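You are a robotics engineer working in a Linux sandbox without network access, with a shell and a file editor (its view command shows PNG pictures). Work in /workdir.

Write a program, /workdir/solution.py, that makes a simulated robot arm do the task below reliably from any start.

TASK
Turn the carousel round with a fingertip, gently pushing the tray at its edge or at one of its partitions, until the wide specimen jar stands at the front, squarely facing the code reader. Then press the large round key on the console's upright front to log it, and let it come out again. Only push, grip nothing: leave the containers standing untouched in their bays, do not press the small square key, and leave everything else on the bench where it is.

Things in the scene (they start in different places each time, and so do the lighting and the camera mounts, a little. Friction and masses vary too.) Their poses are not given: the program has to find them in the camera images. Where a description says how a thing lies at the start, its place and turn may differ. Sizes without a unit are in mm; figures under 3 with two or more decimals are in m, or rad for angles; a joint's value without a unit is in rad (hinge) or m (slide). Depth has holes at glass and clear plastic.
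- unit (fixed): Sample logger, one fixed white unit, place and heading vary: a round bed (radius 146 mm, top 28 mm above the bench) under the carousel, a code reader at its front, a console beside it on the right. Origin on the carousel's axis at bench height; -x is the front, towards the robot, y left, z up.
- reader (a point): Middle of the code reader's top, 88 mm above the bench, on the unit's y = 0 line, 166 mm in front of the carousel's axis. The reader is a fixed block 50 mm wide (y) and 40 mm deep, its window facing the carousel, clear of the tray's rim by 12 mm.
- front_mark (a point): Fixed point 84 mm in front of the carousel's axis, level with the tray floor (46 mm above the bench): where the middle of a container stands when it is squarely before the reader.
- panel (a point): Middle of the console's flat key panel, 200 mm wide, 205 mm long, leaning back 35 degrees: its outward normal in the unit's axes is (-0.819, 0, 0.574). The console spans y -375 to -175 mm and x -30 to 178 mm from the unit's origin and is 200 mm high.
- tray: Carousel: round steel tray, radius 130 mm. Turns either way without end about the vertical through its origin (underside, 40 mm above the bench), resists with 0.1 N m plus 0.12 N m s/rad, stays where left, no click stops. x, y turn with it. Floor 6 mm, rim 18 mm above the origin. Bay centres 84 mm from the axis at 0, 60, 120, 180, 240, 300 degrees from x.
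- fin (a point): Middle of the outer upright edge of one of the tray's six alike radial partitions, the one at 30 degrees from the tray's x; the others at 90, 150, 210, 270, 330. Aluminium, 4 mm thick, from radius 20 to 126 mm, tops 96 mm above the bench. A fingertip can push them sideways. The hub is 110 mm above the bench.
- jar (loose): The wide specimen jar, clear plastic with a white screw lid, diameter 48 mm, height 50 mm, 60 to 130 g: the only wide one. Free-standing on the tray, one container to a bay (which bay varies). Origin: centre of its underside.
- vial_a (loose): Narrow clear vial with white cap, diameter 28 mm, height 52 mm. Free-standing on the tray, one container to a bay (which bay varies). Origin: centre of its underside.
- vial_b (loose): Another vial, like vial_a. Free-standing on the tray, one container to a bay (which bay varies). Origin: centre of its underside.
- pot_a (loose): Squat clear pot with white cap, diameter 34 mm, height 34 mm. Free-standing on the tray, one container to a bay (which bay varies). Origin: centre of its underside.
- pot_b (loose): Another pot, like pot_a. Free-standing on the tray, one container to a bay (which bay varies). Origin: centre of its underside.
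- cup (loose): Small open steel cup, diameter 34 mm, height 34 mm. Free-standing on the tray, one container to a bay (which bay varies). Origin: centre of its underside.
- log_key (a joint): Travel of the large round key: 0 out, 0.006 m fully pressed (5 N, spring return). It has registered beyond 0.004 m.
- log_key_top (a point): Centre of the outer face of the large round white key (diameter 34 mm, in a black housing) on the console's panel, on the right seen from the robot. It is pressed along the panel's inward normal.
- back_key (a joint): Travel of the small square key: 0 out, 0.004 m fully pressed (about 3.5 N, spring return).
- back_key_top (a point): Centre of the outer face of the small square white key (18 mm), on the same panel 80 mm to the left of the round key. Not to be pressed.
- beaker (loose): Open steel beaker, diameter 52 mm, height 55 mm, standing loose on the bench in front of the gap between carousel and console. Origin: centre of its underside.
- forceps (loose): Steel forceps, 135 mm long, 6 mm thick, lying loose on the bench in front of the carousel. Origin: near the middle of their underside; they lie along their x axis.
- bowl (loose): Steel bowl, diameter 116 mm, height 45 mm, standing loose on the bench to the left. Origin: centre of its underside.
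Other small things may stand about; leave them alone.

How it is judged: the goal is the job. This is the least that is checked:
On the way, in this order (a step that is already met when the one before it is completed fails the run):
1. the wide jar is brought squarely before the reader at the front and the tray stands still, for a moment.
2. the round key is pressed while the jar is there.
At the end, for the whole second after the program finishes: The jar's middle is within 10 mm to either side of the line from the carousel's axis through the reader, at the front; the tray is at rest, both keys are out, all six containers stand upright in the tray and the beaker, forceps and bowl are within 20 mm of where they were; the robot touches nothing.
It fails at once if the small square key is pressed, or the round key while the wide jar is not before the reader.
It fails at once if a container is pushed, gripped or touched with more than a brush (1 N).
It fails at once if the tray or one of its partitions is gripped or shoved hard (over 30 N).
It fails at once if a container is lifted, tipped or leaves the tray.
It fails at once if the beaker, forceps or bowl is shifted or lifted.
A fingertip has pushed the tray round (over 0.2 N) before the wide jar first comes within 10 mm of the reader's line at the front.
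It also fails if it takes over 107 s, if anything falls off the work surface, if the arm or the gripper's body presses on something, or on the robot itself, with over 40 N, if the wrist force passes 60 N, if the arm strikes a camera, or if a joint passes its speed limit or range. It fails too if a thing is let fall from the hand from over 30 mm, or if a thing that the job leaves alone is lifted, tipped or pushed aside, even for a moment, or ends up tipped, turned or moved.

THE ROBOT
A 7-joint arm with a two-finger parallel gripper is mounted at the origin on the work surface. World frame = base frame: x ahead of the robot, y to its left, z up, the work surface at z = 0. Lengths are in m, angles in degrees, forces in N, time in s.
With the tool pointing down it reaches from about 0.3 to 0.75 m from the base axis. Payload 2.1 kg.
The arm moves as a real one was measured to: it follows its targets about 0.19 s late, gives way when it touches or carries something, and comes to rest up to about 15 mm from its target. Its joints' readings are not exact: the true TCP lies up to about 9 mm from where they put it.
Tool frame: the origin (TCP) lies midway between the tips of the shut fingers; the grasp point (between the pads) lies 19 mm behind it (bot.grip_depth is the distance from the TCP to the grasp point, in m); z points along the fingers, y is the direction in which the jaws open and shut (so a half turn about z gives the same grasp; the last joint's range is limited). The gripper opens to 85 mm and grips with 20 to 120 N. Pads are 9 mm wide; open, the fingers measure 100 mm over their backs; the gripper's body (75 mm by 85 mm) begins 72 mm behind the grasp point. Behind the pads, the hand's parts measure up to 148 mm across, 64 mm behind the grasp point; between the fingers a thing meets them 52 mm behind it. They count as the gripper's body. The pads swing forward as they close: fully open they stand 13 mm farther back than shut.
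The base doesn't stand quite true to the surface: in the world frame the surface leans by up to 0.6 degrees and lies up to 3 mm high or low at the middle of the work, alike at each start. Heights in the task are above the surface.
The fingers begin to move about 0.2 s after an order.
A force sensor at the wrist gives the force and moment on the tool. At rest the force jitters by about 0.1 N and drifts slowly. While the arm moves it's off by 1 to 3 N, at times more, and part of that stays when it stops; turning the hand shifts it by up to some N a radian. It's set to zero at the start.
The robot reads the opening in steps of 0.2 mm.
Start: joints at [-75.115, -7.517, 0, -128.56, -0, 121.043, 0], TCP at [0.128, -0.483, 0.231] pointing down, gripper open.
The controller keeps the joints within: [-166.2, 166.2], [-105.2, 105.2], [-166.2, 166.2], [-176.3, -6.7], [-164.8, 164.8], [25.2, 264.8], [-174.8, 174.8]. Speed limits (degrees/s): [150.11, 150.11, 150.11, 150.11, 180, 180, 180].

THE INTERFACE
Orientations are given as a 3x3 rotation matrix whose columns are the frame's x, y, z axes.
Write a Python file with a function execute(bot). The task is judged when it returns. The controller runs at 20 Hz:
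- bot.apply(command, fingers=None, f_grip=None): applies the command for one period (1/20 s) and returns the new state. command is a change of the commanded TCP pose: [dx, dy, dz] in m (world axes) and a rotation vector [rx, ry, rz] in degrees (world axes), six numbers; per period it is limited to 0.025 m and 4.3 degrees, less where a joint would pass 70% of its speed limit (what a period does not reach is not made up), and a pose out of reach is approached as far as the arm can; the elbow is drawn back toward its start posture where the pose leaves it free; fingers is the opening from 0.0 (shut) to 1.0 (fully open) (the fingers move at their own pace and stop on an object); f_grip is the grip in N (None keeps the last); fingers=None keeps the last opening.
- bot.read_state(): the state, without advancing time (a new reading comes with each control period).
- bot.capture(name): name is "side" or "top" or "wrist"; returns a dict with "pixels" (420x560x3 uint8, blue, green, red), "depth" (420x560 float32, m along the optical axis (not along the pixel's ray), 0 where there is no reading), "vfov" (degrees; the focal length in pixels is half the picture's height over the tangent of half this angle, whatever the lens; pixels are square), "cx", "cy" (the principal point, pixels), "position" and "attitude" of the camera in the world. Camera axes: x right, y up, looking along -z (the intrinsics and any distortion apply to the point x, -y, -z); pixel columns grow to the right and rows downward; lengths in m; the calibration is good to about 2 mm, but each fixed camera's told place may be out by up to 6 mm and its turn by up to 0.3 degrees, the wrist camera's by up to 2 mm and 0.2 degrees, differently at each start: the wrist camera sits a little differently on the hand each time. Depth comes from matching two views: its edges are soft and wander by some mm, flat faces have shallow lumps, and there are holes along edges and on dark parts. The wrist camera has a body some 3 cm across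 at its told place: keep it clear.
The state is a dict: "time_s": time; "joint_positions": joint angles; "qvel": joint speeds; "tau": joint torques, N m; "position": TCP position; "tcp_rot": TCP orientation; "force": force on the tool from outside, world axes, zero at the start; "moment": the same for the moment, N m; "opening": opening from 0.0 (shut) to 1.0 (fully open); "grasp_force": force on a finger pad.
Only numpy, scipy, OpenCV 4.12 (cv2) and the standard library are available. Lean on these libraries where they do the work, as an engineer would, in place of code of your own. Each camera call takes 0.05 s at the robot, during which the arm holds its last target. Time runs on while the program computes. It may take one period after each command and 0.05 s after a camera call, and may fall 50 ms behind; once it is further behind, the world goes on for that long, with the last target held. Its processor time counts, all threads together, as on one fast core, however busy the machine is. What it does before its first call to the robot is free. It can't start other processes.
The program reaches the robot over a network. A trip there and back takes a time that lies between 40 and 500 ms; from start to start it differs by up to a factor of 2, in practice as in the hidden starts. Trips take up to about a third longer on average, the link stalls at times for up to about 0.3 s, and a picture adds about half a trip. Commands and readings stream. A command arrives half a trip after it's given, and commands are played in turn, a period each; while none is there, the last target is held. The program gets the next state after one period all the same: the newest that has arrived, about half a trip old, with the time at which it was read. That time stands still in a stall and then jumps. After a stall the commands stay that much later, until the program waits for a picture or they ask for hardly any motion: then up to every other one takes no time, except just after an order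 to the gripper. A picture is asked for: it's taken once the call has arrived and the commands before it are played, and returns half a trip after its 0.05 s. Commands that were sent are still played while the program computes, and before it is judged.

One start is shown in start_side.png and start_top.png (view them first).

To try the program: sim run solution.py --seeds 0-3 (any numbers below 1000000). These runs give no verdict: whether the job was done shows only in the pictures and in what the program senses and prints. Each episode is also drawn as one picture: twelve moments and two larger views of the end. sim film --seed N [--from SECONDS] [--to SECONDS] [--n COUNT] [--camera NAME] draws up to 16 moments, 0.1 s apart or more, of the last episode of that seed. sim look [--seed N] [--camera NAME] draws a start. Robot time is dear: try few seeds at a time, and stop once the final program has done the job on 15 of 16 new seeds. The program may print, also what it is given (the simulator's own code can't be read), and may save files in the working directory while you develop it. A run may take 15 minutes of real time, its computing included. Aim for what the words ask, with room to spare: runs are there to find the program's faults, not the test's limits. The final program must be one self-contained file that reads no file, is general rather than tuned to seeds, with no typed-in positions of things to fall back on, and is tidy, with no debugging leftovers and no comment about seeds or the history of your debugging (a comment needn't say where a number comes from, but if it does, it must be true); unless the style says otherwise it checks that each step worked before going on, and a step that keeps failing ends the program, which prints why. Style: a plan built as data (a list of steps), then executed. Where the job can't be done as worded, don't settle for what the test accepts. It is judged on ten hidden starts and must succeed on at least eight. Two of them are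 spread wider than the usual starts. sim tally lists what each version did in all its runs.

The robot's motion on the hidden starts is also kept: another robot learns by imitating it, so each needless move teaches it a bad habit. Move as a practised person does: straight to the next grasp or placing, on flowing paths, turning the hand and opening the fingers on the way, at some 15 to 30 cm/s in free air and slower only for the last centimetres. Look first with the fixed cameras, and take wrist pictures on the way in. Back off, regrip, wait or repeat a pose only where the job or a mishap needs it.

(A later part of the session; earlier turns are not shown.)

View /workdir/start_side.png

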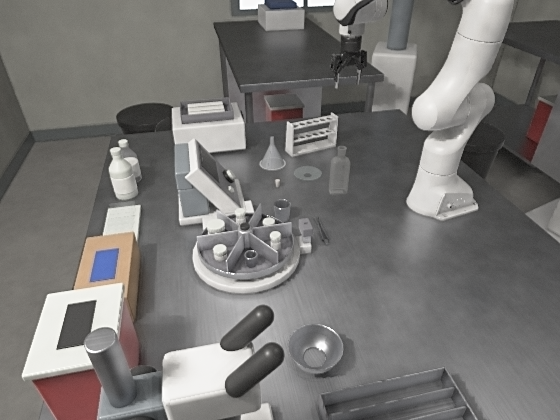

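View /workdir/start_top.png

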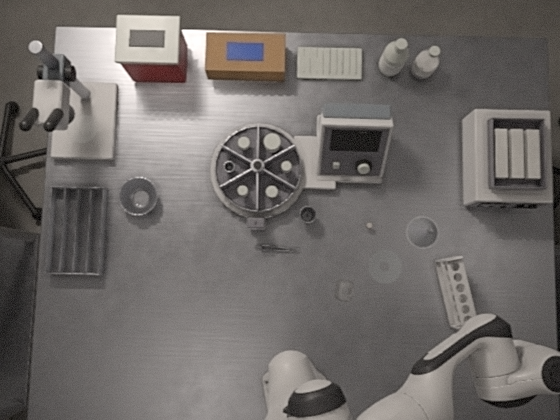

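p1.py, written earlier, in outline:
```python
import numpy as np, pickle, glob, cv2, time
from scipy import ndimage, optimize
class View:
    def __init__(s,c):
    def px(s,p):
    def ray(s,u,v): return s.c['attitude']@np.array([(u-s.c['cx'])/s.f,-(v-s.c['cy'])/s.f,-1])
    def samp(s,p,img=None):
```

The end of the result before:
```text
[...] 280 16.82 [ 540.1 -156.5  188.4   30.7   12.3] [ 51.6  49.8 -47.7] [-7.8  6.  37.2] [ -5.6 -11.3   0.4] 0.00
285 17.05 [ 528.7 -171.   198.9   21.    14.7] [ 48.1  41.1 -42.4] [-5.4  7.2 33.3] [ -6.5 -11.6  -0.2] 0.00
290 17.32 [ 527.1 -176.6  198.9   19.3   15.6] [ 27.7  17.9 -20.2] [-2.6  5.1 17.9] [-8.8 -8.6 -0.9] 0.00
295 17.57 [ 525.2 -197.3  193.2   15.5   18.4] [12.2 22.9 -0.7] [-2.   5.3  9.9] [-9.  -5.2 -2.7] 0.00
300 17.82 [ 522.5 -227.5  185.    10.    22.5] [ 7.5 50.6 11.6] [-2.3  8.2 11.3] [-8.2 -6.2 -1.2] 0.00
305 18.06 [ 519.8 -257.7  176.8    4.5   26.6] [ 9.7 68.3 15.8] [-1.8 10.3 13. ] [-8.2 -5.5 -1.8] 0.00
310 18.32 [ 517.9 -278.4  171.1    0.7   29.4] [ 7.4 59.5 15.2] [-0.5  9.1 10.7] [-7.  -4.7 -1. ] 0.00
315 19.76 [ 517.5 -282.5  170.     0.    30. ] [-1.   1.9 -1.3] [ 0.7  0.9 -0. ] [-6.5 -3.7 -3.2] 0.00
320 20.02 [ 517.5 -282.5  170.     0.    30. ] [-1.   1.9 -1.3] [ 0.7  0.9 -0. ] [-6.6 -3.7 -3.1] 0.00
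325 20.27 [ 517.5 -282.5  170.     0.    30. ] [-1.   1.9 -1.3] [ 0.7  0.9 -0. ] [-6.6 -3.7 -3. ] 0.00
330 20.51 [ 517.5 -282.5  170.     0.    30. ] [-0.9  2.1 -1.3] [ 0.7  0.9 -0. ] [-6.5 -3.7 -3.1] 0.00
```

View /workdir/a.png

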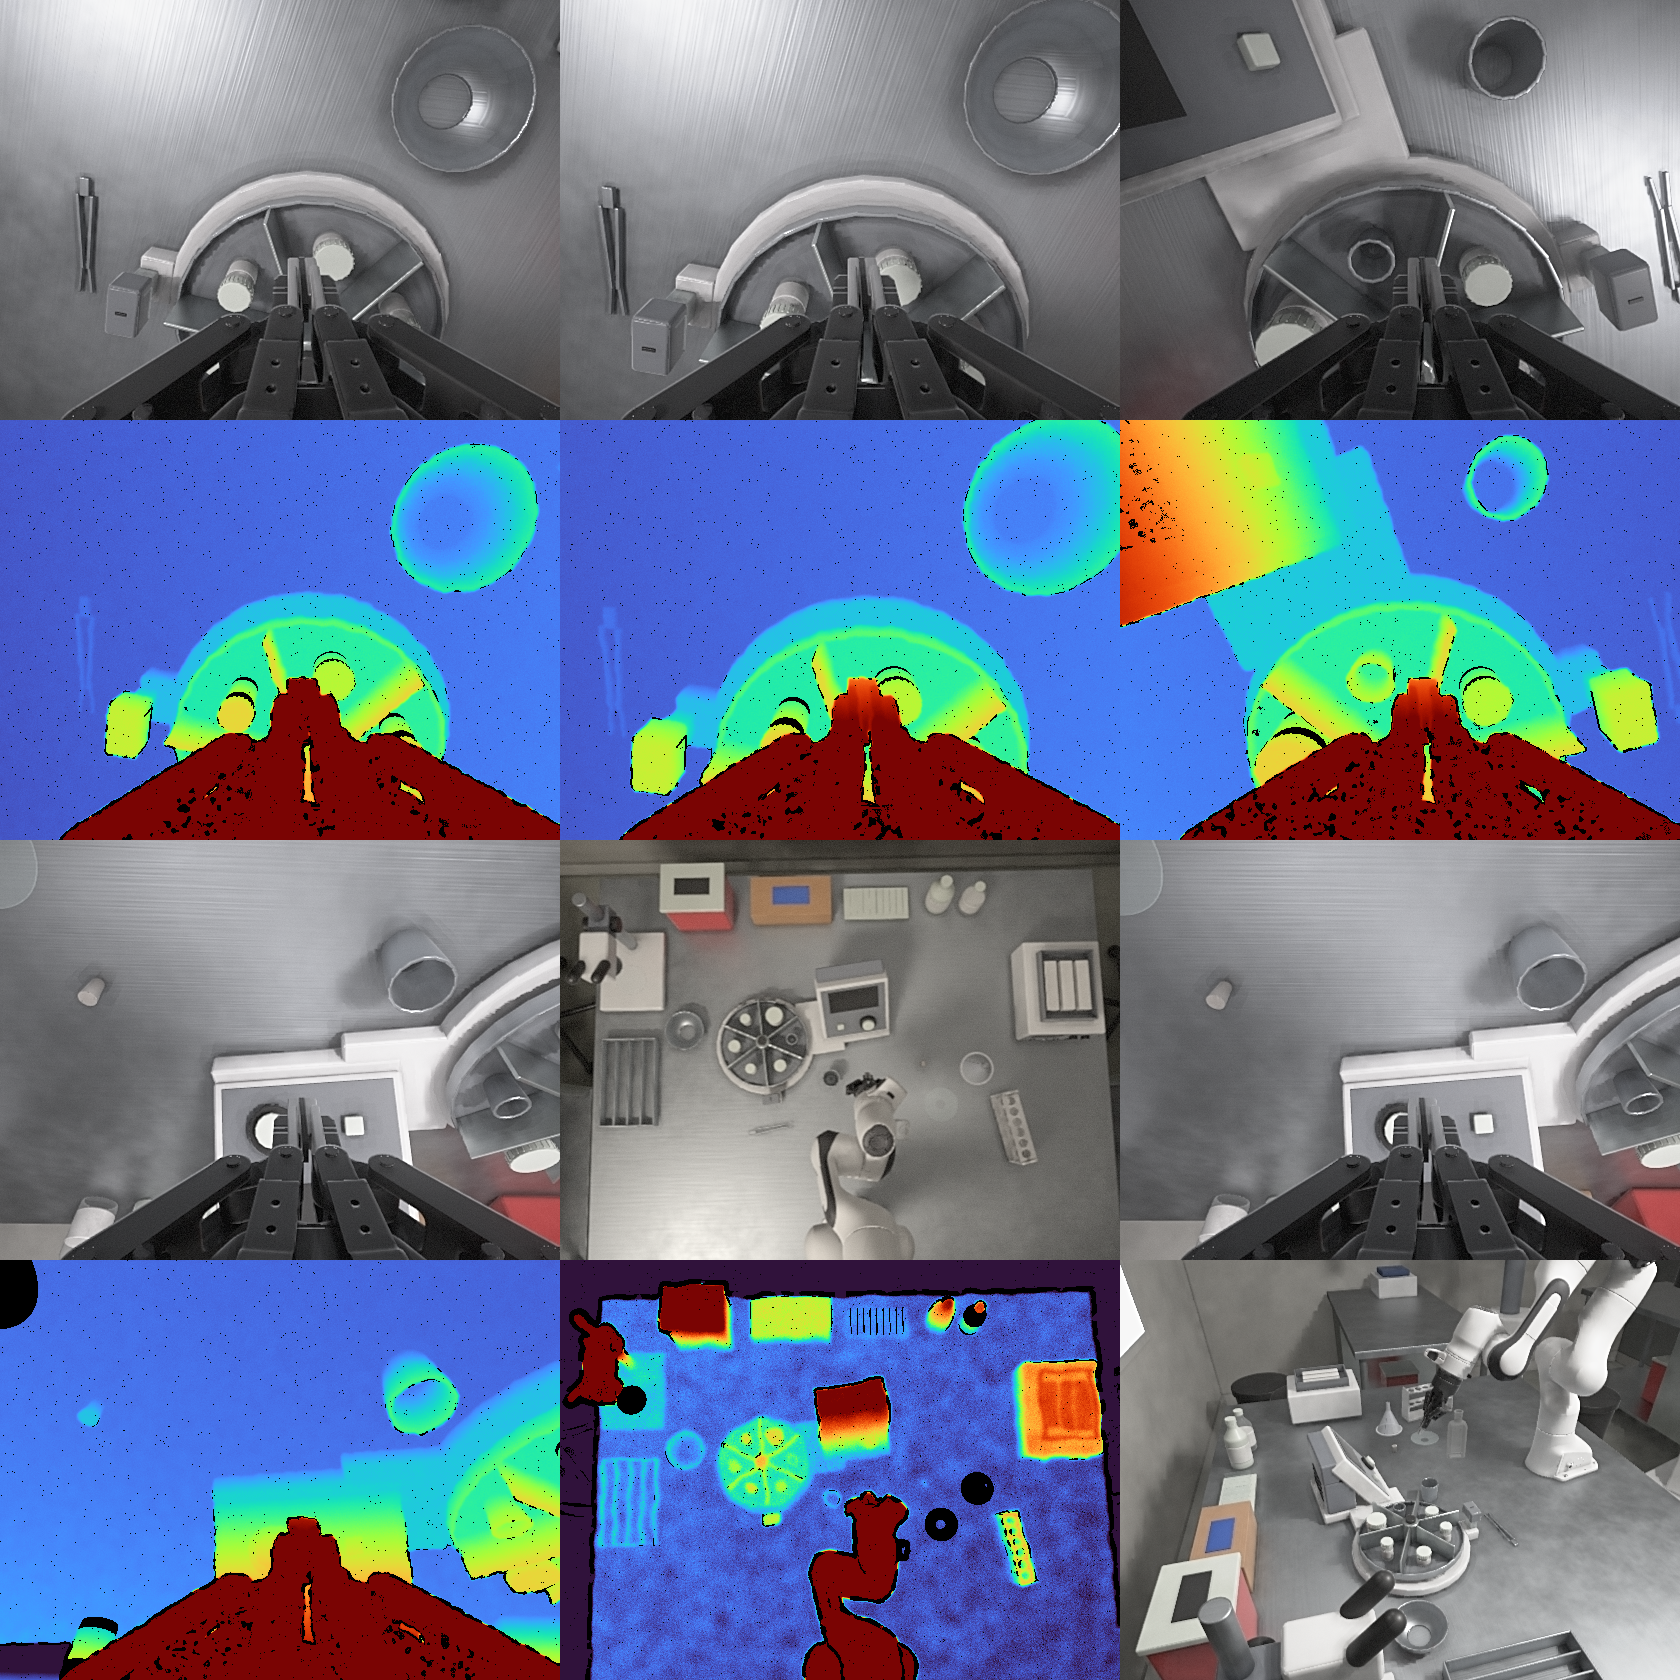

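```bash
cd /workdir; cat > v3.py <<'E'
import numpy as np,pickle,glob,cv2
from p1 import *
ims=[]
for f in sorted(glob.glob('data/e_*.pkl')):
    d=pickle.load(open(f,'rb'));c=d['c']
    for k in (0,1,3):
        V=View(d['caps'][k][1]);P=V.P[V.ok];P=P[P[:,2]<.115];P=P[np.argsort(P[:,2])]
        im=np.zeros((600,600,3),'u1');ij=(300-(P[:,:2]-c)*1600).astype(int);m=((ij>=0)&(ij<599)).all(1)
        col=cv2.applyColorMap(np.clip(P[m,2]/.11*255,0,255).astype('u1')[:,None],cv2.COLORMAP_TURBO)[:,0]
        im[ij[m,0],ij[m,1]]=col;cv2.circle(im,(300,300),208,(255,255,255));ims.append(im)
        print(np.median(P[P[:,2]<.015,2]))
cv2.imwrite('a.png',np.vstack([np.hstack(ims[:3]),np.hstack(ims[3:])]))
cv2.imwrite('b.png',cv2.resize((255*(d['caps'][4][1]['pixels'][230:350,240:380]/255.)**.6).astype('u1'),None,fx=7,fy=7,interpolation=cv2.INTER_CUBIC))
for f in sorted(glob.glob('data/e_*.pkl')):
  d=pickle.load(open(f,'rb'));_,c,s,_=d['caps'][1];V=View(c);T=(V.P-s['position'])@s['tcp_rot']*1000
  print(V.px(s['position']))
  for r in range(256,320,6): print(r,[T[r,u].round().tolist() for u in (282,295,310)])
E
python3 v3.py
```

View /workdir/a.png

View /workdir/b.png

```text
0.0037471172868976943
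0.003969168289207015
0.004139229378477938
0.005224077204831201
0.005332361391503282
0.005541125556718263
(np.float64(303.0368868227712), np.float64(260.9902445558132))
256 [[47.0, 13.0, 106.0], [49.0, 2.0, 109.0], [48.0, -11.0, 107.0]]
262 [[49.0, 13.0, 98.0], [-3.0, 4.0, -6.0], [-3.0, -3.0, -7.0]]
268 [[49.0, 13.0, 87.0], [-7.0, 5.0, -22.0], [-7.0, -2.0, -21.0]]
274 [[-84.0, 9.0, -172.0], [-8.0, 5.0, -29.0], [-7.0, -2.0, -27.0]]
280 [[-5.0, 11.0, -31.0], [-8.0, 5.0, -35.0], [-5.0, -2.0, -29.0]]
286 [[-6.0, 11.0, -37.0], [-7.0, 5.0, -39.0], [-5.0, -1.0, -35.0]]
292 [[-6.0, 11.0, -42.0], [-8.0, 5.0, -44.0], [-4.0, -1.0, -38.0]]
298 [[-6.0, 11.0, -46.0], [-8.0, 5.0, -49.0], [-1.0, -1.0, -39.0]]
304 [[-7.0, 11.0, -52.0], [-8.0, 6.0, -53.0], [-1.0, -1.0, -42.0]]
310 [[-11.0, 10.0, -62.0], [-11.0, 6.0, -62.0], [5.0, -2.0, -38.0]]
316 [[-11.0, 10.0, -66.0], [-10.0, 6.0, -65.0], [-84.0, 9.0, -172.0]]
(np.float64(303.012998909239), np.float64(261.37612449151936))
256 [[48.0, 13.0, 109.0], [40.0, 2.0, 92.0], [39.0, -10.0, 89.0]]
262 [[54.0, 13.0, 109.0], [-4.0, 5.0, -8.0], [-4.0, -3.0, -9.0]]
268 [[60.0, 13.0, 111.0], [-8.0, 5.0, -23.0], [-4.0, -3.0, -15.0]]
274 [[60.0, 13.0, 99.0], [-8.0, 5.0, -30.0], [-3.0, -2.0, -20.0]]
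280 [[-6.0, 11.0, -31.0], [-9.0, 5.0, -37.0], [-4.0, -2.0, -27.0]]
286 [[-5.0, 11.0, -35.0], [-8.0, 5.0, -39.0], [-3.0, -2.0, -31.0]]
292 [[-6.0, 11.0, -42.0], [-8.0, 5.0, -45.0], [-4.0, -1.0, -38.0]]
298 [[-6.0, 11.0, -47.0], [-8.0, 6.0, -50.0], [-3.0, -1.0, -42.0]]
304 [[-5.0, 11.0, -50.0], [-8.0, 6.0, -54.0], [-3.0, -1.0, -47.0]]
310 [[-11.0, 11.0, -62.0], [-12.0, 6.0, -64.0], [-0.0, -1.0, -46.0]]
316 [[-12.0, 10.0, -67.0], [-11.0, 6.0, -66.0], [-84.0, 9.0, -173.0]]
```

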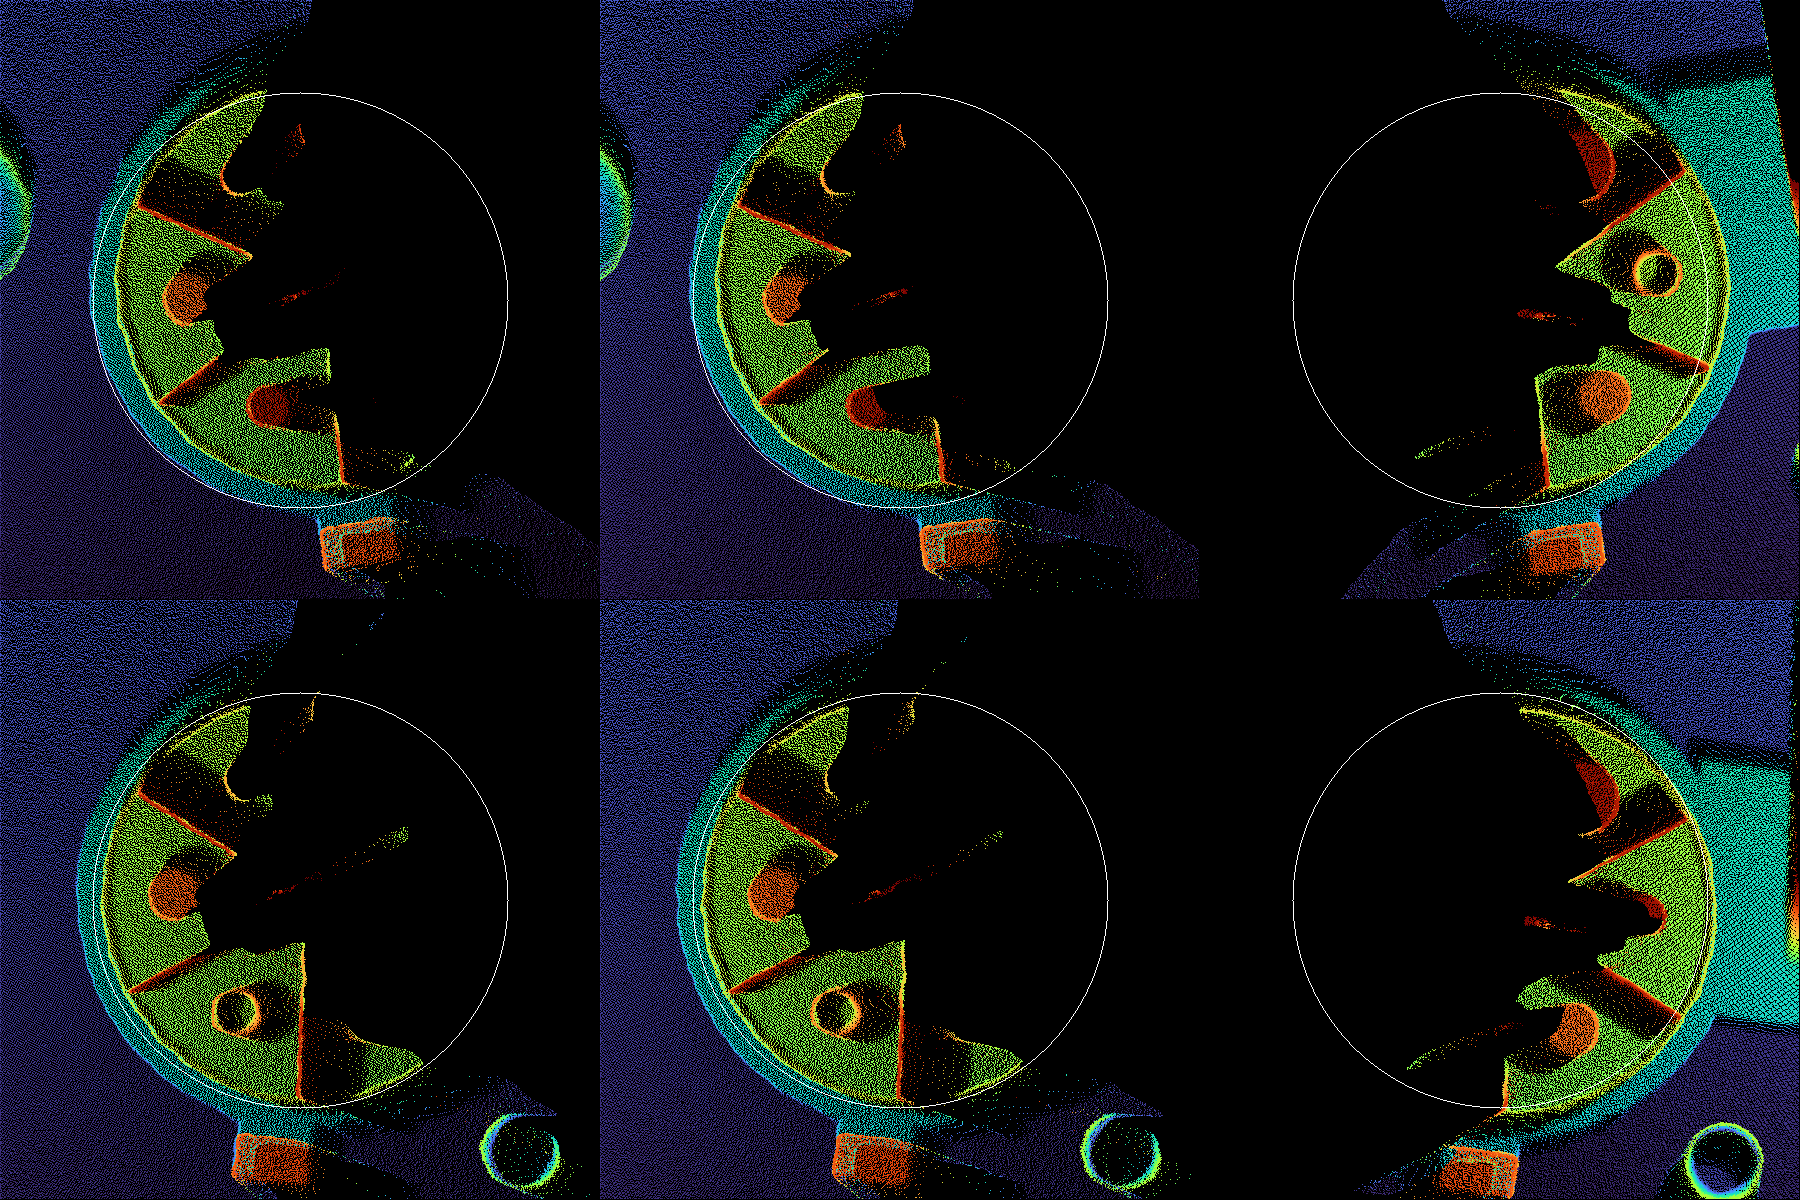

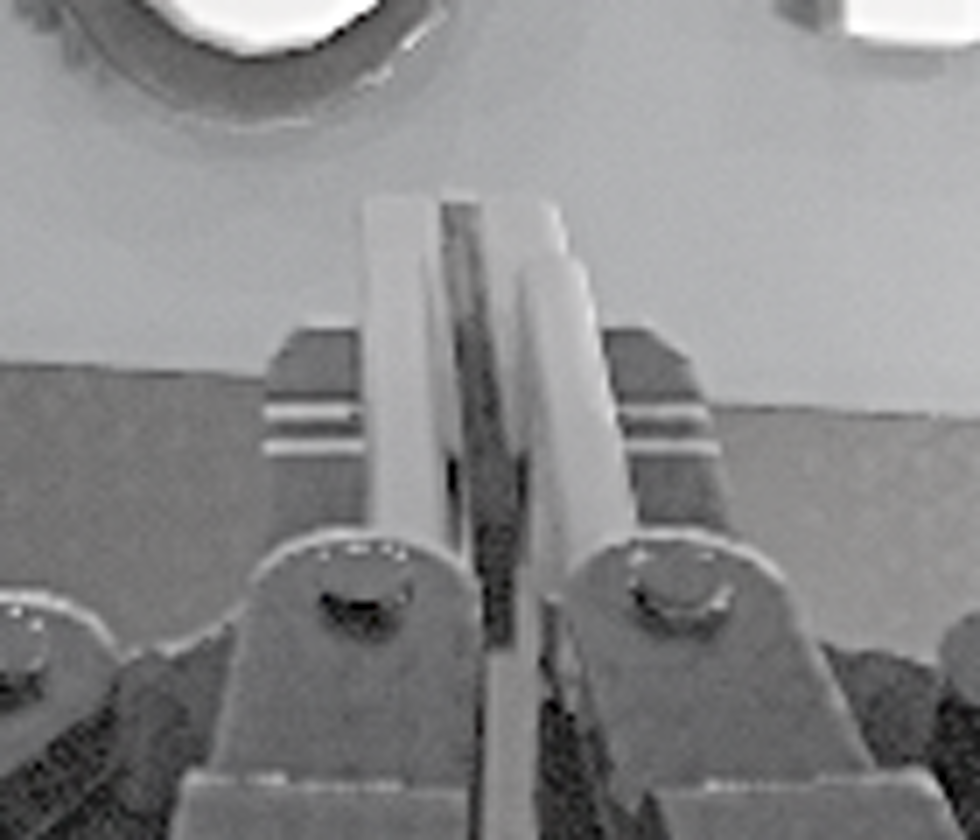

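```bash
cd /workdir; cat > solution.py <<'E'
"""Turn the carousel until the wide jar faces the reader, then press the round key.

The job is the list PLAN at the end of this file. Lengths are in m and angles in rad.
A hand pose is (x, y, z, yaw, tilt): yaw is the heading of the tool's x axis, and tilt
swings the fingers from straight down towards that heading.
"""
from collections import Counter, deque, namedtuple
from dataclasses import dataclass, replace

import cv2
import numpy as np
from scipy import ndimage
from scipy.interpolate import BPoly
from scipy.optimize import least_squares, minimize
from scipy.spatial.transform import Rotation

# The unit's dimensions, in its own axes.
BAY = np.pi / 3
BAY_RADIUS = 0.084
RIM_RADIUS = 0.129
FLOOR_HEIGHT = 0.046
FIN_HEIGHT = 0.096
FIN_THICKNESS = 0.004
LID_HEIGHT = 0.096
JAR_RADIUS = 0.024
KEY_RADIUS = 0.017
KEY_TRAVEL = 0.006
CONSOLE_Y = -0.275
PANEL_NORMAL = np.array([-0.819, 0.0, 0.574])

# How the hand works.
PERIOD = 0.05
FREE_SPEED = 0.28
PUSH_SPEED = 0.10
TOUCH_SPEED = 0.035
PRESS_SPEED = 0.015
ACCELERATION = 0.5
TURN_RATE = np.radians(70)
FINGER_HALF_WIDTH = 0.0075
PUSH_RADIUS = 0.113         # where the fingertip meets a partition
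PUSH_DIP = 0.015            # fingertip below the partition's top
ENTRY_GAP = 0.012           # between fingertip and partition on the way down
PUSH_GIVE = 0.002           # the arm stops about this far short when it pushes
LOOK_HEIGHT = 0.16
INSPECT_FROM = np.array([-0.09, -0.15, 0.19])  # unit's axes: tray and keys both in view
PRESS_TILT = np.radians(25)
JAR_TOLERANCE = 0.005
BUMP_FORCE = 12.0
PRESSED_FORCE = 8.0
MAX_TRIES = 3


class StepFailed(Exception):
    """A step's check did not pass; resume_at overrides the plan's usual retry point."""

    def __init__(self, reason, resume_at=None):
        super().__init__(reason)
        self.resume_at = resume_at


def wrap(angle, period=2 * np.pi):
    return (angle + period / 2) % period - period / 2


def polar(radius, angle):
    return np.stack([radius * np.cos(angle), radius * np.sin(angle)], axis=-1)


def bearing(xy):
    return np.arctan2(xy[..., 1], xy[..., 0])


def length(vectors):
    return np.linalg.norm(vectors, axis=-1)


def about_z(angle):
    return Rotation.from_euler("z", angle).as_matrix()


# ---------------------------------------------------------------- seeing

@dataclass
class Tray:
    axis: np.ndarray        # x, y
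    bench: float            # z of the bench under the tray
    phase: float            # bearing of any one partition

    def bay_centres(self):
        return self.axis + polar(BAY_RADIUS, self.phase + BAY * (np.arange(6) + 0.5))


class View:
    """One camera picture, with its depth turned into world points."""

    def __init__(self, shot):
        self.grey = cv2.cvtColor(shot["pixels"], cv2.COLOR_BGR2GRAY).astype(np.float32)
        self.origin, self.attitude = shot["position"], shot["attitude"]
        self.cx, self.cy = shot["cx"], shot["cy"]
        self.focal = self.grey.shape[0] / 2 / np.tan(np.radians(shot["vfov"]) / 2)
        self.valid = shot["depth"] > 0
        self.rows, self.cols = np.nonzero(self.valid)
        self.depth = shot["depth"][self.valid]
        rays = np.stack([(self.cols - self.cx) / self.focal, (self.cy - self.rows) / self.focal,
                         -np.ones(len(self.rows))], axis=-1)
        self.points = (rays * self.depth[:, None]) @ self.attitude.T + self.origin

    def brightness(self, xy, z):
        """Grey values at a two-dimensional array of places on the level z."""
        local = (np.dstack([xy, np.full(xy.shape[:2], z)]) - self.origin) @ self.attitude
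        cols = self.cx - self.focal * local[..., 0] / local[..., 2]
        rows = self.cy + self.focal * local[..., 1] / local[..., 2]
        return ndimage.map_coordinates(self.grey, [rows, cols], order=1, mode="nearest")


def ring_kernel(inner, outer, half_size):
    """Averaging kernel over a ring, all in cells."""
    radius = np.hypot(*np.mgrid[-half_size:half_size + 1, -half_size:half_size + 1])
    ring = (radius >= inner) & (radius < outer)
    return (ring / ring.sum()).astype(np.float32)


def above_bench(view):
    """The points within the arm's reach, with z measured from the fitted bench plane."""
    x, y, z = view.points.T
    points = view.points[(x > 0.15) & (x < 0.95) & (abs(y) < 0.65)]
    design = np.c_[points[:, :2], np.ones(len(points))]
    height = points[:, 2]
    for band in (0.03, 0.01, 0.006):
        on_bench = abs(height) < band
        plane = np.linalg.lstsq(design[on_bench], points[on_bench, 2], rcond=None)[0]
        height = points[:, 2] - design @ plane
    return np.c_[points[:, :2], height]


def find_carousel(points):
    """Rough place of the axis: a tray-high disc with low ground round it."""
    cell = 0.005
    corner = points[:, :2].min(axis=0)
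    cells = ((points[:, :2] - corner) / cell).astype(int)
    height = np.full(cells.max(axis=0) + 1, np.nan)
    height[tuple(cells.T)] = points[:, 2]
    raised = ((height > 0.035) & (height < 0.115)).astype(np.float32)
    low = (height < 0.035).astype(np.float32)
    score = (cv2.filter2D(raised, -1, ring_kernel(0, 26, 35), borderType=cv2.BORDER_CONSTANT)
             + cv2.filter2D(low, -1, ring_kernel(27, 35, 35), borderType=cv2.BORDER_CONSTANT))
    if score.max() < 1.5:
        raise StepFailed("the top camera shows no carousel")
    return corner + cell * (np.array(np.unravel_index(score.argmax(), score.shape)) + 0.5)


def fit_spokes(view, rough_axis):
    """Axis and phase from the partitions' tops, which show as six bright lines."""
    radii = np.linspace(0.025, 0.120, 32)

    def darkness(guess):
        angles = guess[2] / 100 + BAY * np.arange(6)[:, None]
        spokes = rough_axis + guess[:2] / 1000 + polar(radii, angles)
        aside = polar(0.005, angles + np.pi / 2)
        middle, left, right = (view.brightness(spokes + side * aside, FIN_HEIGHT)
                               for side in (0, 1, -1))
        return -np.tanh((2 * middle - left - right) / (left + right + 1)).mean()

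    start = min((np.array([0, 0, 100 * phase]) for phase in np.arange(0, BAY, 0.03)), key=darkness)
    simplex = start + 3 * np.vstack([np.zeros(3), np.eye(3)])
    best = minimize(darkness, start, method="Nelder-Mead",
                    options={"initial_simplex": simplex, "xatol": 0.2, "fatol": 1e-3}).x
    return Tray(rough_axis + best[:2] / 1000, 0.0, best[2] / 100)


def find_heading(view, points, axis):
    """The unit's heading: roughly from the reader, finely from the console's level edges."""
    offset, height = points[:, :2] - axis, points[:, 2]
    reader = ((abs(length(offset) - 0.166) < 0.028) & (abs(height - 0.085) < 0.022)
              & (abs(bearing(-offset)) < np.radians(55)))
    if reader.sum() < 40:
        raise StepFailed("the top camera shows no reader")
    rough = bearing(-np.median(offset[reader], axis=0))
    patch = np.dstack(np.meshgrid(np.arange(-0.04, 0.16, 0.002),
                                  CONSOLE_Y + np.arange(-0.08, 0.08, 0.004), indexing="ij"))

    def sharpness(heading):
        grey = view.brightness(axis + patch @ about_z(heading)[:2, :2].T, FIN_HEIGHT)
        return np.square(np.diff(grey.mean(axis=1))).sum()

    candidates = rough + np.radians(np.arange(-5, 5.1, 0.25))
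    scores = ndimage.gaussian_filter1d([sharpness(heading) for heading in candidates], 2)
    return candidates[scores.argmax()]


def find_jar_from_above(view, tray):
    """Middle of the one white lid that is as wide as the jar's."""
    grid = np.dstack(np.mgrid[-45:46, -45:46]) / 1000
    kernel = ring_kernel(19, 23, 30) - ring_kernel(26, 30, 30)
    matches = []
    for centre in tray.bay_centres():
        grey = view.brightness(centre + grid, tray.bench + LID_HEIGHT)
        score = cv2.filter2D(grey, -1, kernel)[33:-33, 33:-33]
        matches.append((score.max(), centre + grid[33:-33, 33:-33].reshape(-1, 2)[score.argmax()]))
    matches.sort(key=lambda match: -match[0])
    if matches[0][0] < 1.5 * matches[1][0]:
        raise StepFailed("no lid stands out as the wide one")
    return matches[0][1]


def off_fins(offset, phase):
    """Sideways distance from the nearest partition, for places given from the axis."""
    return length(offset) * np.sin(wrap(bearing(offset) - phase, BAY))


def fit_tray(view, rough):
    """The tray as the wrist camera's depth shows it, from its floor, rim and partitions."""
    points = view.points[length(view.points[:, :2] - rough.axis) < RIM_RADIUS + 0.035]
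    floor = points[abs(points[:, 2] - rough.bench - FLOOR_HEIGHT) < 0.02]
    floor = floor[length(floor[:, :2] - rough.axis) < 0.11, 2]
    if len(floor) < 500:
        raise StepFailed("the wrist camera does not see the tray's floor")
    bench = np.median(floor[floor < np.percentile(floor, 30) + 0.003]) - FLOOR_HEIGHT
    height = points[:, 2] - bench
    rim = points[(height > 0.051) & (height < 0.059), :2]
    fins = points[(height > 0.066) & (height < 0.090), :2]
    if min(len(rim), len(fins)) < 200:
        raise StepFailed("the wrist camera does not see the rim and partitions")
    rim, fins = rim[::len(rim) // 600 + 1], fins[::len(fins) // 1000 + 1]

    axes = rough.axis + np.mgrid[-30:31:2, -30:31:2].reshape(2, -1).T / 1000
    axis = axes[(abs(length(rim - axes[:, None]) - RIM_RADIUS) < 0.003).sum(axis=1).argmax()]
    phases = np.arange(0, BAY, 0.015)
    phase = phases[(abs(off_fins(fins - axis, phases[:, None])) < 0.003).sum(axis=1).argmax()]
    rim = rim[abs(length(rim - axis) - RIM_RADIUS) < 0.007]
    fins = fins[(abs(off_fins(fins - axis, phase)) < 0.007) & (length(fins - axis) < RIM_RADIUS)]
    if min(len(rim), len(fins)) < 80:
        raise StepFailed("the wrist camera's points do not fit the tray")
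    # Only a partition's face that is turned to the camera is seen.
    across = polar(1.0, bearing(fins - axis) - wrap(bearing(fins - axis) - phase, BAY) + np.pi / 2)
    face = FIN_THICKNESS / 2 * np.tanh(across @ (view.origin[:2] - axis) / 0.04)

    def misfit(guess):
        return np.r_[length(rim - guess[:2]) - RIM_RADIUS,
                     off_fins(fins - guess[:2], guess[2]) - face]

    best = least_squares(misfit, [*axis, phase], loss="cauchy", f_scale=0.0015,
                         x_scale=[0.001, 0.001, 0.01]).x
    return Tray(best[:2], bench, best[2])


def find_jar_close_up(view, tray):
    """Middle of the wide lid in the wrist camera's depth, or None if it is out of sight."""
    lids = view.points[abs(view.points[:, 2] - tray.bench - LID_HEIGHT) < 0.004, :2]
    lids = lids[abs(off_fins(lids - tray.axis, tray.phase)) > 0.008]
    for centre in tray.bay_centres():
        lid = lids[length(lids - centre) < JAR_RADIUS + 0.012]
        if len(lid) > 200:
            # A filled disc of radius r has the standard deviation r / 2 in every direction.
            radii = 2 * np.sqrt(np.linalg.eigvalsh(np.cov(lid.T)))
            if abs(radii - JAR_RADIUS).max() < 0.004:
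                return lid.mean(axis=0)
    return None


def find_round_key(view, tray, heading):
    """Centre of the round key's face: the white, key-wide disc that stands off the panel."""
    local = (view.points - [*tray.axis, tray.bench]) @ about_z(heading)
    console = ((abs(local[:, 1] - CONSOLE_Y) < 0.085) & (abs(local[:, 0] - 0.03) < 0.09)
               & (local[:, 2] > 0.05) & (local[:, 2] < 0.17))
    if console.sum() < 1000:
        raise StepFailed("the wrist camera does not see the panel")
    standoff = local @ PANEL_NORMAL
    standoff -= np.median(standoff[console])
    grey = view.grey[view.valid]
    proud = console & (standoff > 0.005) & (standoff < 0.04)
    proud &= grey > np.percentile(grey[console], 65)
    mask = np.zeros(view.grey.shape, bool)
    mask[view.valid] = proud
    labels = ndimage.label(mask)[0][view.valid]
    for label in np.flatnonzero(np.bincount(labels)[1:] > 150) + 1:
        blob = labels == label
        face = view.points[blob & (abs(standoff - np.percentile(standoff[blob], 70)) < 0.0025)]
        radii = 2 * np.sqrt(np.linalg.eigvalsh(np.cov(face.T))[1:])
        if abs(radii - KEY_RADIUS).max() < 0.004:
            return face.mean(axis=0)
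    raise StepFailed("the wrist camera does not see the round key")


# ---------------------------------------------------------------- moving

def attitude(pose):
    return Rotation.from_euler("ZYX", [pose[3], -pose[4], np.pi])


def shifted(pose, offset):
    return pose + np.r_[offset, 0, 0]


def curve(*control_poses):
    """Closely spaced poses along a Bezier curve."""
    return BPoly(np.array(control_poses)[:, None], [0, 1])(np.linspace(0, 1, 80))


def timed(*legs):
    """One pose per period along (poses, top speed) legs, from rest to rest without a stop."""
    poses = np.vstack([leg for leg, _ in legs])
    limit = np.concatenate([np.full(len(leg), speed) for leg, speed in legs])
    steps = np.diff(poses, axis=0)
    distance = np.maximum(length(steps[:, :3]), length(steps[:, 3:]) * limit[1:] / TURN_RATE)
    along = np.r_[0, np.cumsum(distance + 1e-9)]
    limit[[0, -1]] = 0
    speed = np.sqrt(limit ** 2 + 2 * ACCELERATION * abs(along[:, None] - along)).min(axis=1)
    times = np.r_[0, np.cumsum(2 * np.diff(along) / (speed[1:] + speed[:-1]))]
    ticks = np.arange(0, times[-1] + 2 * PERIOD, PERIOD)
    samples = np.column_stack([np.interp(ticks, times, column) for column in poses.T])
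    return ndimage.uniform_filter1d(samples, 3, axis=0, mode="nearest")


class Arm:
    """Streams poses to the robot, with the fingers shut to make one fingertip."""

    TRIM_GAIN = 1.2     # 1/s
    MAX_TRIM = 0.015

    def __init__(self, bot):
        self.bot = bot
        self.state = bot.read_state()
        self.pose = np.r_[self.state["position"], bearing(self.state["tcp_rot"][:, 0]), 0.0]
        self.trim = np.zeros(3)
        self.trail = deque([self.pose[:3]] * 2, maxlen=24)
        self.forces = deque([self.state["force"]], maxlen=20)

    def look(self, camera):
        view = View(self.bot.capture(camera))
        self.state = self.bot.read_state()
        return view

    def off_trail(self):
        """From the hand to the nearest place on the recent path, whatever the link's delay."""
        trail = np.array(self.trail) - self.state["position"]
        steps = np.diff(trail, axis=0)
        share = -(trail[:-1] * steps).sum(axis=1) / (length(steps) ** 2 + 1e-12)
        nearest = trail[:-1] + np.clip(share, 0, 1)[:, None] * steps
        return nearest[length(nearest).argmin()]

    def send(self, pose, steer=False):
        """Command one pose; steering trims away the arm's drift off its path."""
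        trim = self.trim
        if steer:
            trim = trim + self.TRIM_GAIN * PERIOD * np.clip(self.off_trail(), -0.008, 0.008)
            trim = np.clip(trim, -self.MAX_TRIM, self.MAX_TRIM)
        shift = pose[:3] - self.pose[:3] + trim - self.trim
        turn = (attitude(pose) * attitude(self.pose).inv()).as_rotvec(degrees=True)
        self.state = self.bot.apply(np.r_[shift, turn], fingers=0.0, f_grip=20.0)
        self.pose, self.trim = pose, trim
        self.trail.append(pose[:3])
        self.forces.append(self.state["force"])

    def resting_force(self):
        """The sensor's recent level; it drifts, so only changes from it mean contact."""
        return np.median(self.forces, axis=0)

    def follow(self, path, steer=False):
        """Follow a path; after a bump, go back along the last of it."""
        for index, pose in enumerate(path):
            self.send(pose, steer)
            if length(self.state["force"] - self.resting_force()) > BUMP_FORCE:
                for earlier in path[index::-1][:25]:
                    self.send(earlier)
                raise StepFailed("the hand bumped into something")


# ---------------------------------------------------------------- the job

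class Job:
    """What is known of the scene, and the steps that act on it."""

    def __init__(self, bot):
        self.arm = Arm(bot)
        self.tray = None
        self.heading = None     # of the unit
        self.turn = None        # that the tray still has to make
        self.fin = None         # the pushed partition's bearing from the unit's x axis
        self.key = None

    def plan_turn(self, jar):
        """Take the short way round, by the partition whose arc keeps most to the front."""
        jar_angle = bearing(jar - self.tray.axis) - self.heading
        self.turn = wrap(np.pi - jar_angle)
        fins = self.tray.phase - self.heading + BAY * np.arange(6)
        bays = fins - np.sign(self.turn) * BAY / 2
        fins = fins[abs(wrap(bays - jar_angle)) > BAY / 2]   # the fingertip shuns the jar's bay
        off_front = wrap(fins + self.turn / 2 - np.pi)
        self.fin = np.pi + off_front[abs(off_front).argmin()] - self.turn / 2

    def behind_fin(self, fin, gap, height):
        """Pose with the back of one finger towards a partition and the camera outside the tray."""
        angle = self.heading + fin
        behind = np.sign(self.turn) * (FIN_THICKNESS / 2 + FINGER_HALF_WIDTH + gap)
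        place = self.tray.axis + polar(PUSH_RADIUS, angle) - polar(behind, angle + np.pi / 2)
        return np.r_[place, self.tray.bench + height, angle - np.pi, 0.0]

    def rise(self):
        """A leg straight up until the fingertip is clear of the tray and its containers."""
        start = self.arm.pose
        climb = max(self.tray.bench + FIN_HEIGHT + 0.015 - start[2], 0)
        return curve(start, shifted(start, [0, 0, climb]))

    def survey(self):
        view = self.arm.look("top")
        points = above_bench(view)
        self.tray = fit_spokes(view, find_carousel(points))
        self.heading = find_heading(view, points, self.tray.axis)
        self.plan_turn(find_jar_from_above(view, self.tray))

    def approach(self):
        rise = self.rise()
        start, goal = rise[-1], self.behind_fin(self.fin, ENTRY_GAP, LOOK_HEIGHT)
        first, second = start + np.outer([0.35, 0.9], goal - start)
        first[2] = second[2] = max(start[2], goal[2])
        self.arm.follow(timed((rise, PUSH_SPEED), (curve(start, first, second, goal), FREE_SPEED)))

    def sight_fin(self):
        self.tray = fit_tray(self.arm.look("wrist"), self.tray)
        change = wrap(self.tray.phase - self.heading - self.fin, BAY)
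        if abs(change) > np.radians(8):
            raise StepFailed("the partition is not where it was seen before")
        self.fin += change

    def push(self):
        level, end = FIN_HEIGHT - PUSH_DIP, self.fin + self.turn
        start = self.arm.pose
        over = self.behind_fin(self.fin, ENTRY_GAP, FIN_HEIGHT + 0.015)
        low = self.behind_fin(self.fin, ENTRY_GAP, level + 0.006)
        corner = self.behind_fin(self.fin, ENTRY_GAP, level)
        arc = np.array([self.behind_fin(fin, -PUSH_GIVE, level)
                        for fin in np.linspace(self.fin, end, 160)])
        to_go = np.linspace(abs(self.turn) * PUSH_RADIUS, 0, len(arc))
        self.arm.follow(timed((curve(start, shifted(over, [0, 0, 0.025]), over), FREE_SPEED),
                              (curve(over, low), PUSH_SPEED),
                              (curve(low, corner, corner, arc[0]), TOUCH_SPEED),
                              (arc[to_go > 0.008], PUSH_SPEED),
                              (arc[to_go <= 0.008], TOUCH_SPEED)), steer=True)

    def withdraw(self):
        clear = self.behind_fin(self.fin + self.turn, 0.005, FIN_HEIGHT + 0.012)
        place = np.r_[self.tray.axis, self.tray.bench] + about_z(self.heading) @ INSPECT_FROM
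        goal = np.r_[place, self.heading, PRESS_TILT]
        midway = (clear + goal) / 2
        midway[2] = goal[2]
        self.arm.follow(timed((curve(self.arm.pose, clear), PUSH_SPEED),
                              (curve(clear, shifted(clear, [0, 0, 0.05]), midway, goal), FREE_SPEED)))

    def inspect(self):
        view = self.arm.look("wrist")
        self.tray = fit_tray(view, self.tray)
        jar = find_jar_close_up(view, self.tray)
        if jar is None:
            raise StepFailed("the wide jar is not in sight", resume_at="survey")
        ahead, aside = (jar - self.tray.axis) @ about_z(self.heading)[:2, :2]
        print(f"the jar stands {1000 * aside:+.1f} mm off the reader's line")
        if ahead > 0 or abs(aside) > JAR_TOLERANCE:
            self.plan_turn(jar)
            raise StepFailed("the jar is not squarely before the reader", resume_at="approach")
        self.key = find_round_key(view, self.tray, self.heading)

    def before_key(self, distance):
        """Pose on the key's axis, a distance out from its face."""
        outward = about_z(self.heading) @ PANEL_NORMAL
        return np.r_[self.key + distance * outward, self.heading, PRESS_TILT]

    def press(self):
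        arm, outward = self.arm, about_z(self.heading) @ PANEL_NORMAL
        lined_up, near, deepest = (self.before_key(d) for d in (0.025, 0.006, -0.016))
        path = timed((curve(arm.pose, self.before_key(0.06), lined_up), FREE_SPEED),
                     (curve(lined_up, near), 0.05),
                     (curve(near, deepest), PRESS_SPEED))
        free = (path[:, :3] - near[:3]) @ outward > 0
        arm.follow(path[free], steer=True)
        resting = arm.resting_force()
        for pose in [*path[~free], *[deepest] * 20]:
            arm.send(pose)

    def release(self):
        self.arm.follow(timed((curve(self.arm.pose, self.before_key(0.05)), 0.15)))


Step = namedtuple("Step", "name action retry_from")

PLAN = [
    Step("survey", Job.survey, retry_from="survey"),
    Step("approach", Job.approach, retry_from="approach"),
    Step("sight fin", Job.sight_fin, retry_from="sight fin"),
    Step("push", Job.push, retry_from="approach"),
    Step("withdraw", Job.withdraw, retry_from="withdraw"),
    Step("inspect", Job.inspect, retry_from="inspect"),
    Step("press", Job.press, retry_from="press"),
    Step("release", Job.release, retry_from="release"),
]


def execute(bot):
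    job = Job(bot)
    names = [step.name for step in PLAN]
    failures = Counter()
    index = 0
    while index < len(PLAN):
        step = PLAN[index]
        try:
            step.action(job)
            index += 1
        except StepFailed as failure:
            failures[step.name] += 1
            print(f"{step.name}: {failure}")
            if failures[step.name] == MAX_TRIES:
                print(f"giving up: {step.name} failed {MAX_TRIES} times")
                return
            index = names.index(failure.resume_at or step.retry_from)
    print("the jar is logged")
E
cat > t1.py <<'E'
import pickle,glob,time,numpy as np
from solution import *
np.set_printoptions(precision=1,suppress=True)
def top(c):
    t=time.process_time();v=View(c);p=above_bench(v);a=find_carousel(p);T=fit_spokes(v,a);h=find_heading(v,p,T.axis);j=find_jar_from_above(v,T)
    print('top',T.axis*1e3,(T.axis-a)*1e3,'ph %.1f hd %.2f jar r %.1f off %.1f  t %.2f'%(np.degrees(T.phase)%60,np.degrees(h),1e3*length(j-T.axis),np.degrees(wrap(bearing(j-T.axis)-T.phase-BAY/2,BAY)),time.process_time()-t));return T,h
if __name__=='__main__':
  for f in sorted(glob.glob('data/g_*')):
    d=pickle.load(open(f,'rb'));top(d['top']);top(d['top2'])
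  for f in sorted(glob.glob('data/e_*')):
    d=pickle.load(open(f,'rb'));T,h=top(d['top'])
    for k in (0,1,2,3):
        t=time.process_time();v=View(d['caps'][k][1]);W=fit_tray(v,T);print(W.axis*1e3,'%.1f %.1f'%(W.bench*1e3,np.degrees(W.phase)%60),find_jar_close_up(v,W),time.process_time()-t)
    try: print(1e3*(find_round_key(View(d['caps'][4][1]),W,h)-[*W.axis,W.bench])@about_z(h))
    except StepFailed as e: print(e)
E
OMP_NUM_THREADS=1 python3 t1.py
```

```text
top [518.3 266.7] [-4.2 -0.8] ph 5.9 hd 7.36 jar r 83.6 off 0.6  t 0.08
top [518.4 266.8] [-4.1 -5.7] ph 5.9 hd 7.49 jar r 83.6 off 0.6  t 0.06
top [608.1 -11.5] [-4.4  1. ] ph 43.1 hd -7.68 jar r 84.7 off 0.5  t 0.07
top [608.2 -11.5] [-4.3  1. ] ph 43.1 hd -7.87 jar r 84.7 off 0.5  t 0.06
top [585.1 166.5] [-2.4 -1. ] ph 53.9 hd 0.91 jar r 84.0 off -0.0  t 0.06
top [585.2 166.5] [-2.3 -1.1] ph 54.0 hd 0.89 jar r 83.6 off -0.6  t 0.07
top [613.7  28.5] [-3.8  1. ] ph 56.7 hd -9.13 jar r 84.8 off 0.4  t 0.06
top [613.7  28.5] [-3.8  1. ] ph 56.8 hd -9.21 jar r 84.8 off 0.4  t 0.06
top [609.  104.7] [-3.5  2.2] ph 46.1 hd -4.68 jar r 84.0 off 0.0  t 0.06
top [608.9 104.6] [-3.6  2.1] ph 46.1 hd -4.57 jar r 84.0 off 0.0  t 0.06
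top [598.   12.7] [-4.5  0.2] ph 45.3 hd -8.20 jar r 83.0 off -0.2  t 0.06
top [597.9  12.7] [-4.6  0.2] ph 45.4 hd -8.10 jar r 83.0 off -0.2  t 0.06
top [518.3 266.7] [-4.2 -0.8] ph 5.9 hd 7.36 jar r 83.6 off 0.6  t 0.06
[533.7 252.4] 5.6 7.0 None 0.034590139000000075
[533.6 252.2] 5.8 7.1 None 0.02757761999999997
[533.3 252.7] 5.9 6.9 None 0.027698494000000018
[529.3 254.2] 6.2 6.8 None 0.026753231000000044
the wrist camera does not see the round key
top [613.7  28.5] [-3.8  1. ] ph 56.7 hd -9.13 jar r 84.8 off 0.4  t 0.06
[619.1  21.4] 6.8 57.6 None 0.024695248000000003
[619.4  21.6] 6.9 58.2 None 0.024964731999999934
[618.8  21.7] 7.0 57.9 None 0.023650817999999907
[611.9  23. ] 6.9 57.0 None 0.023908827999999938
[   0.5 -314.4   89.3]
```

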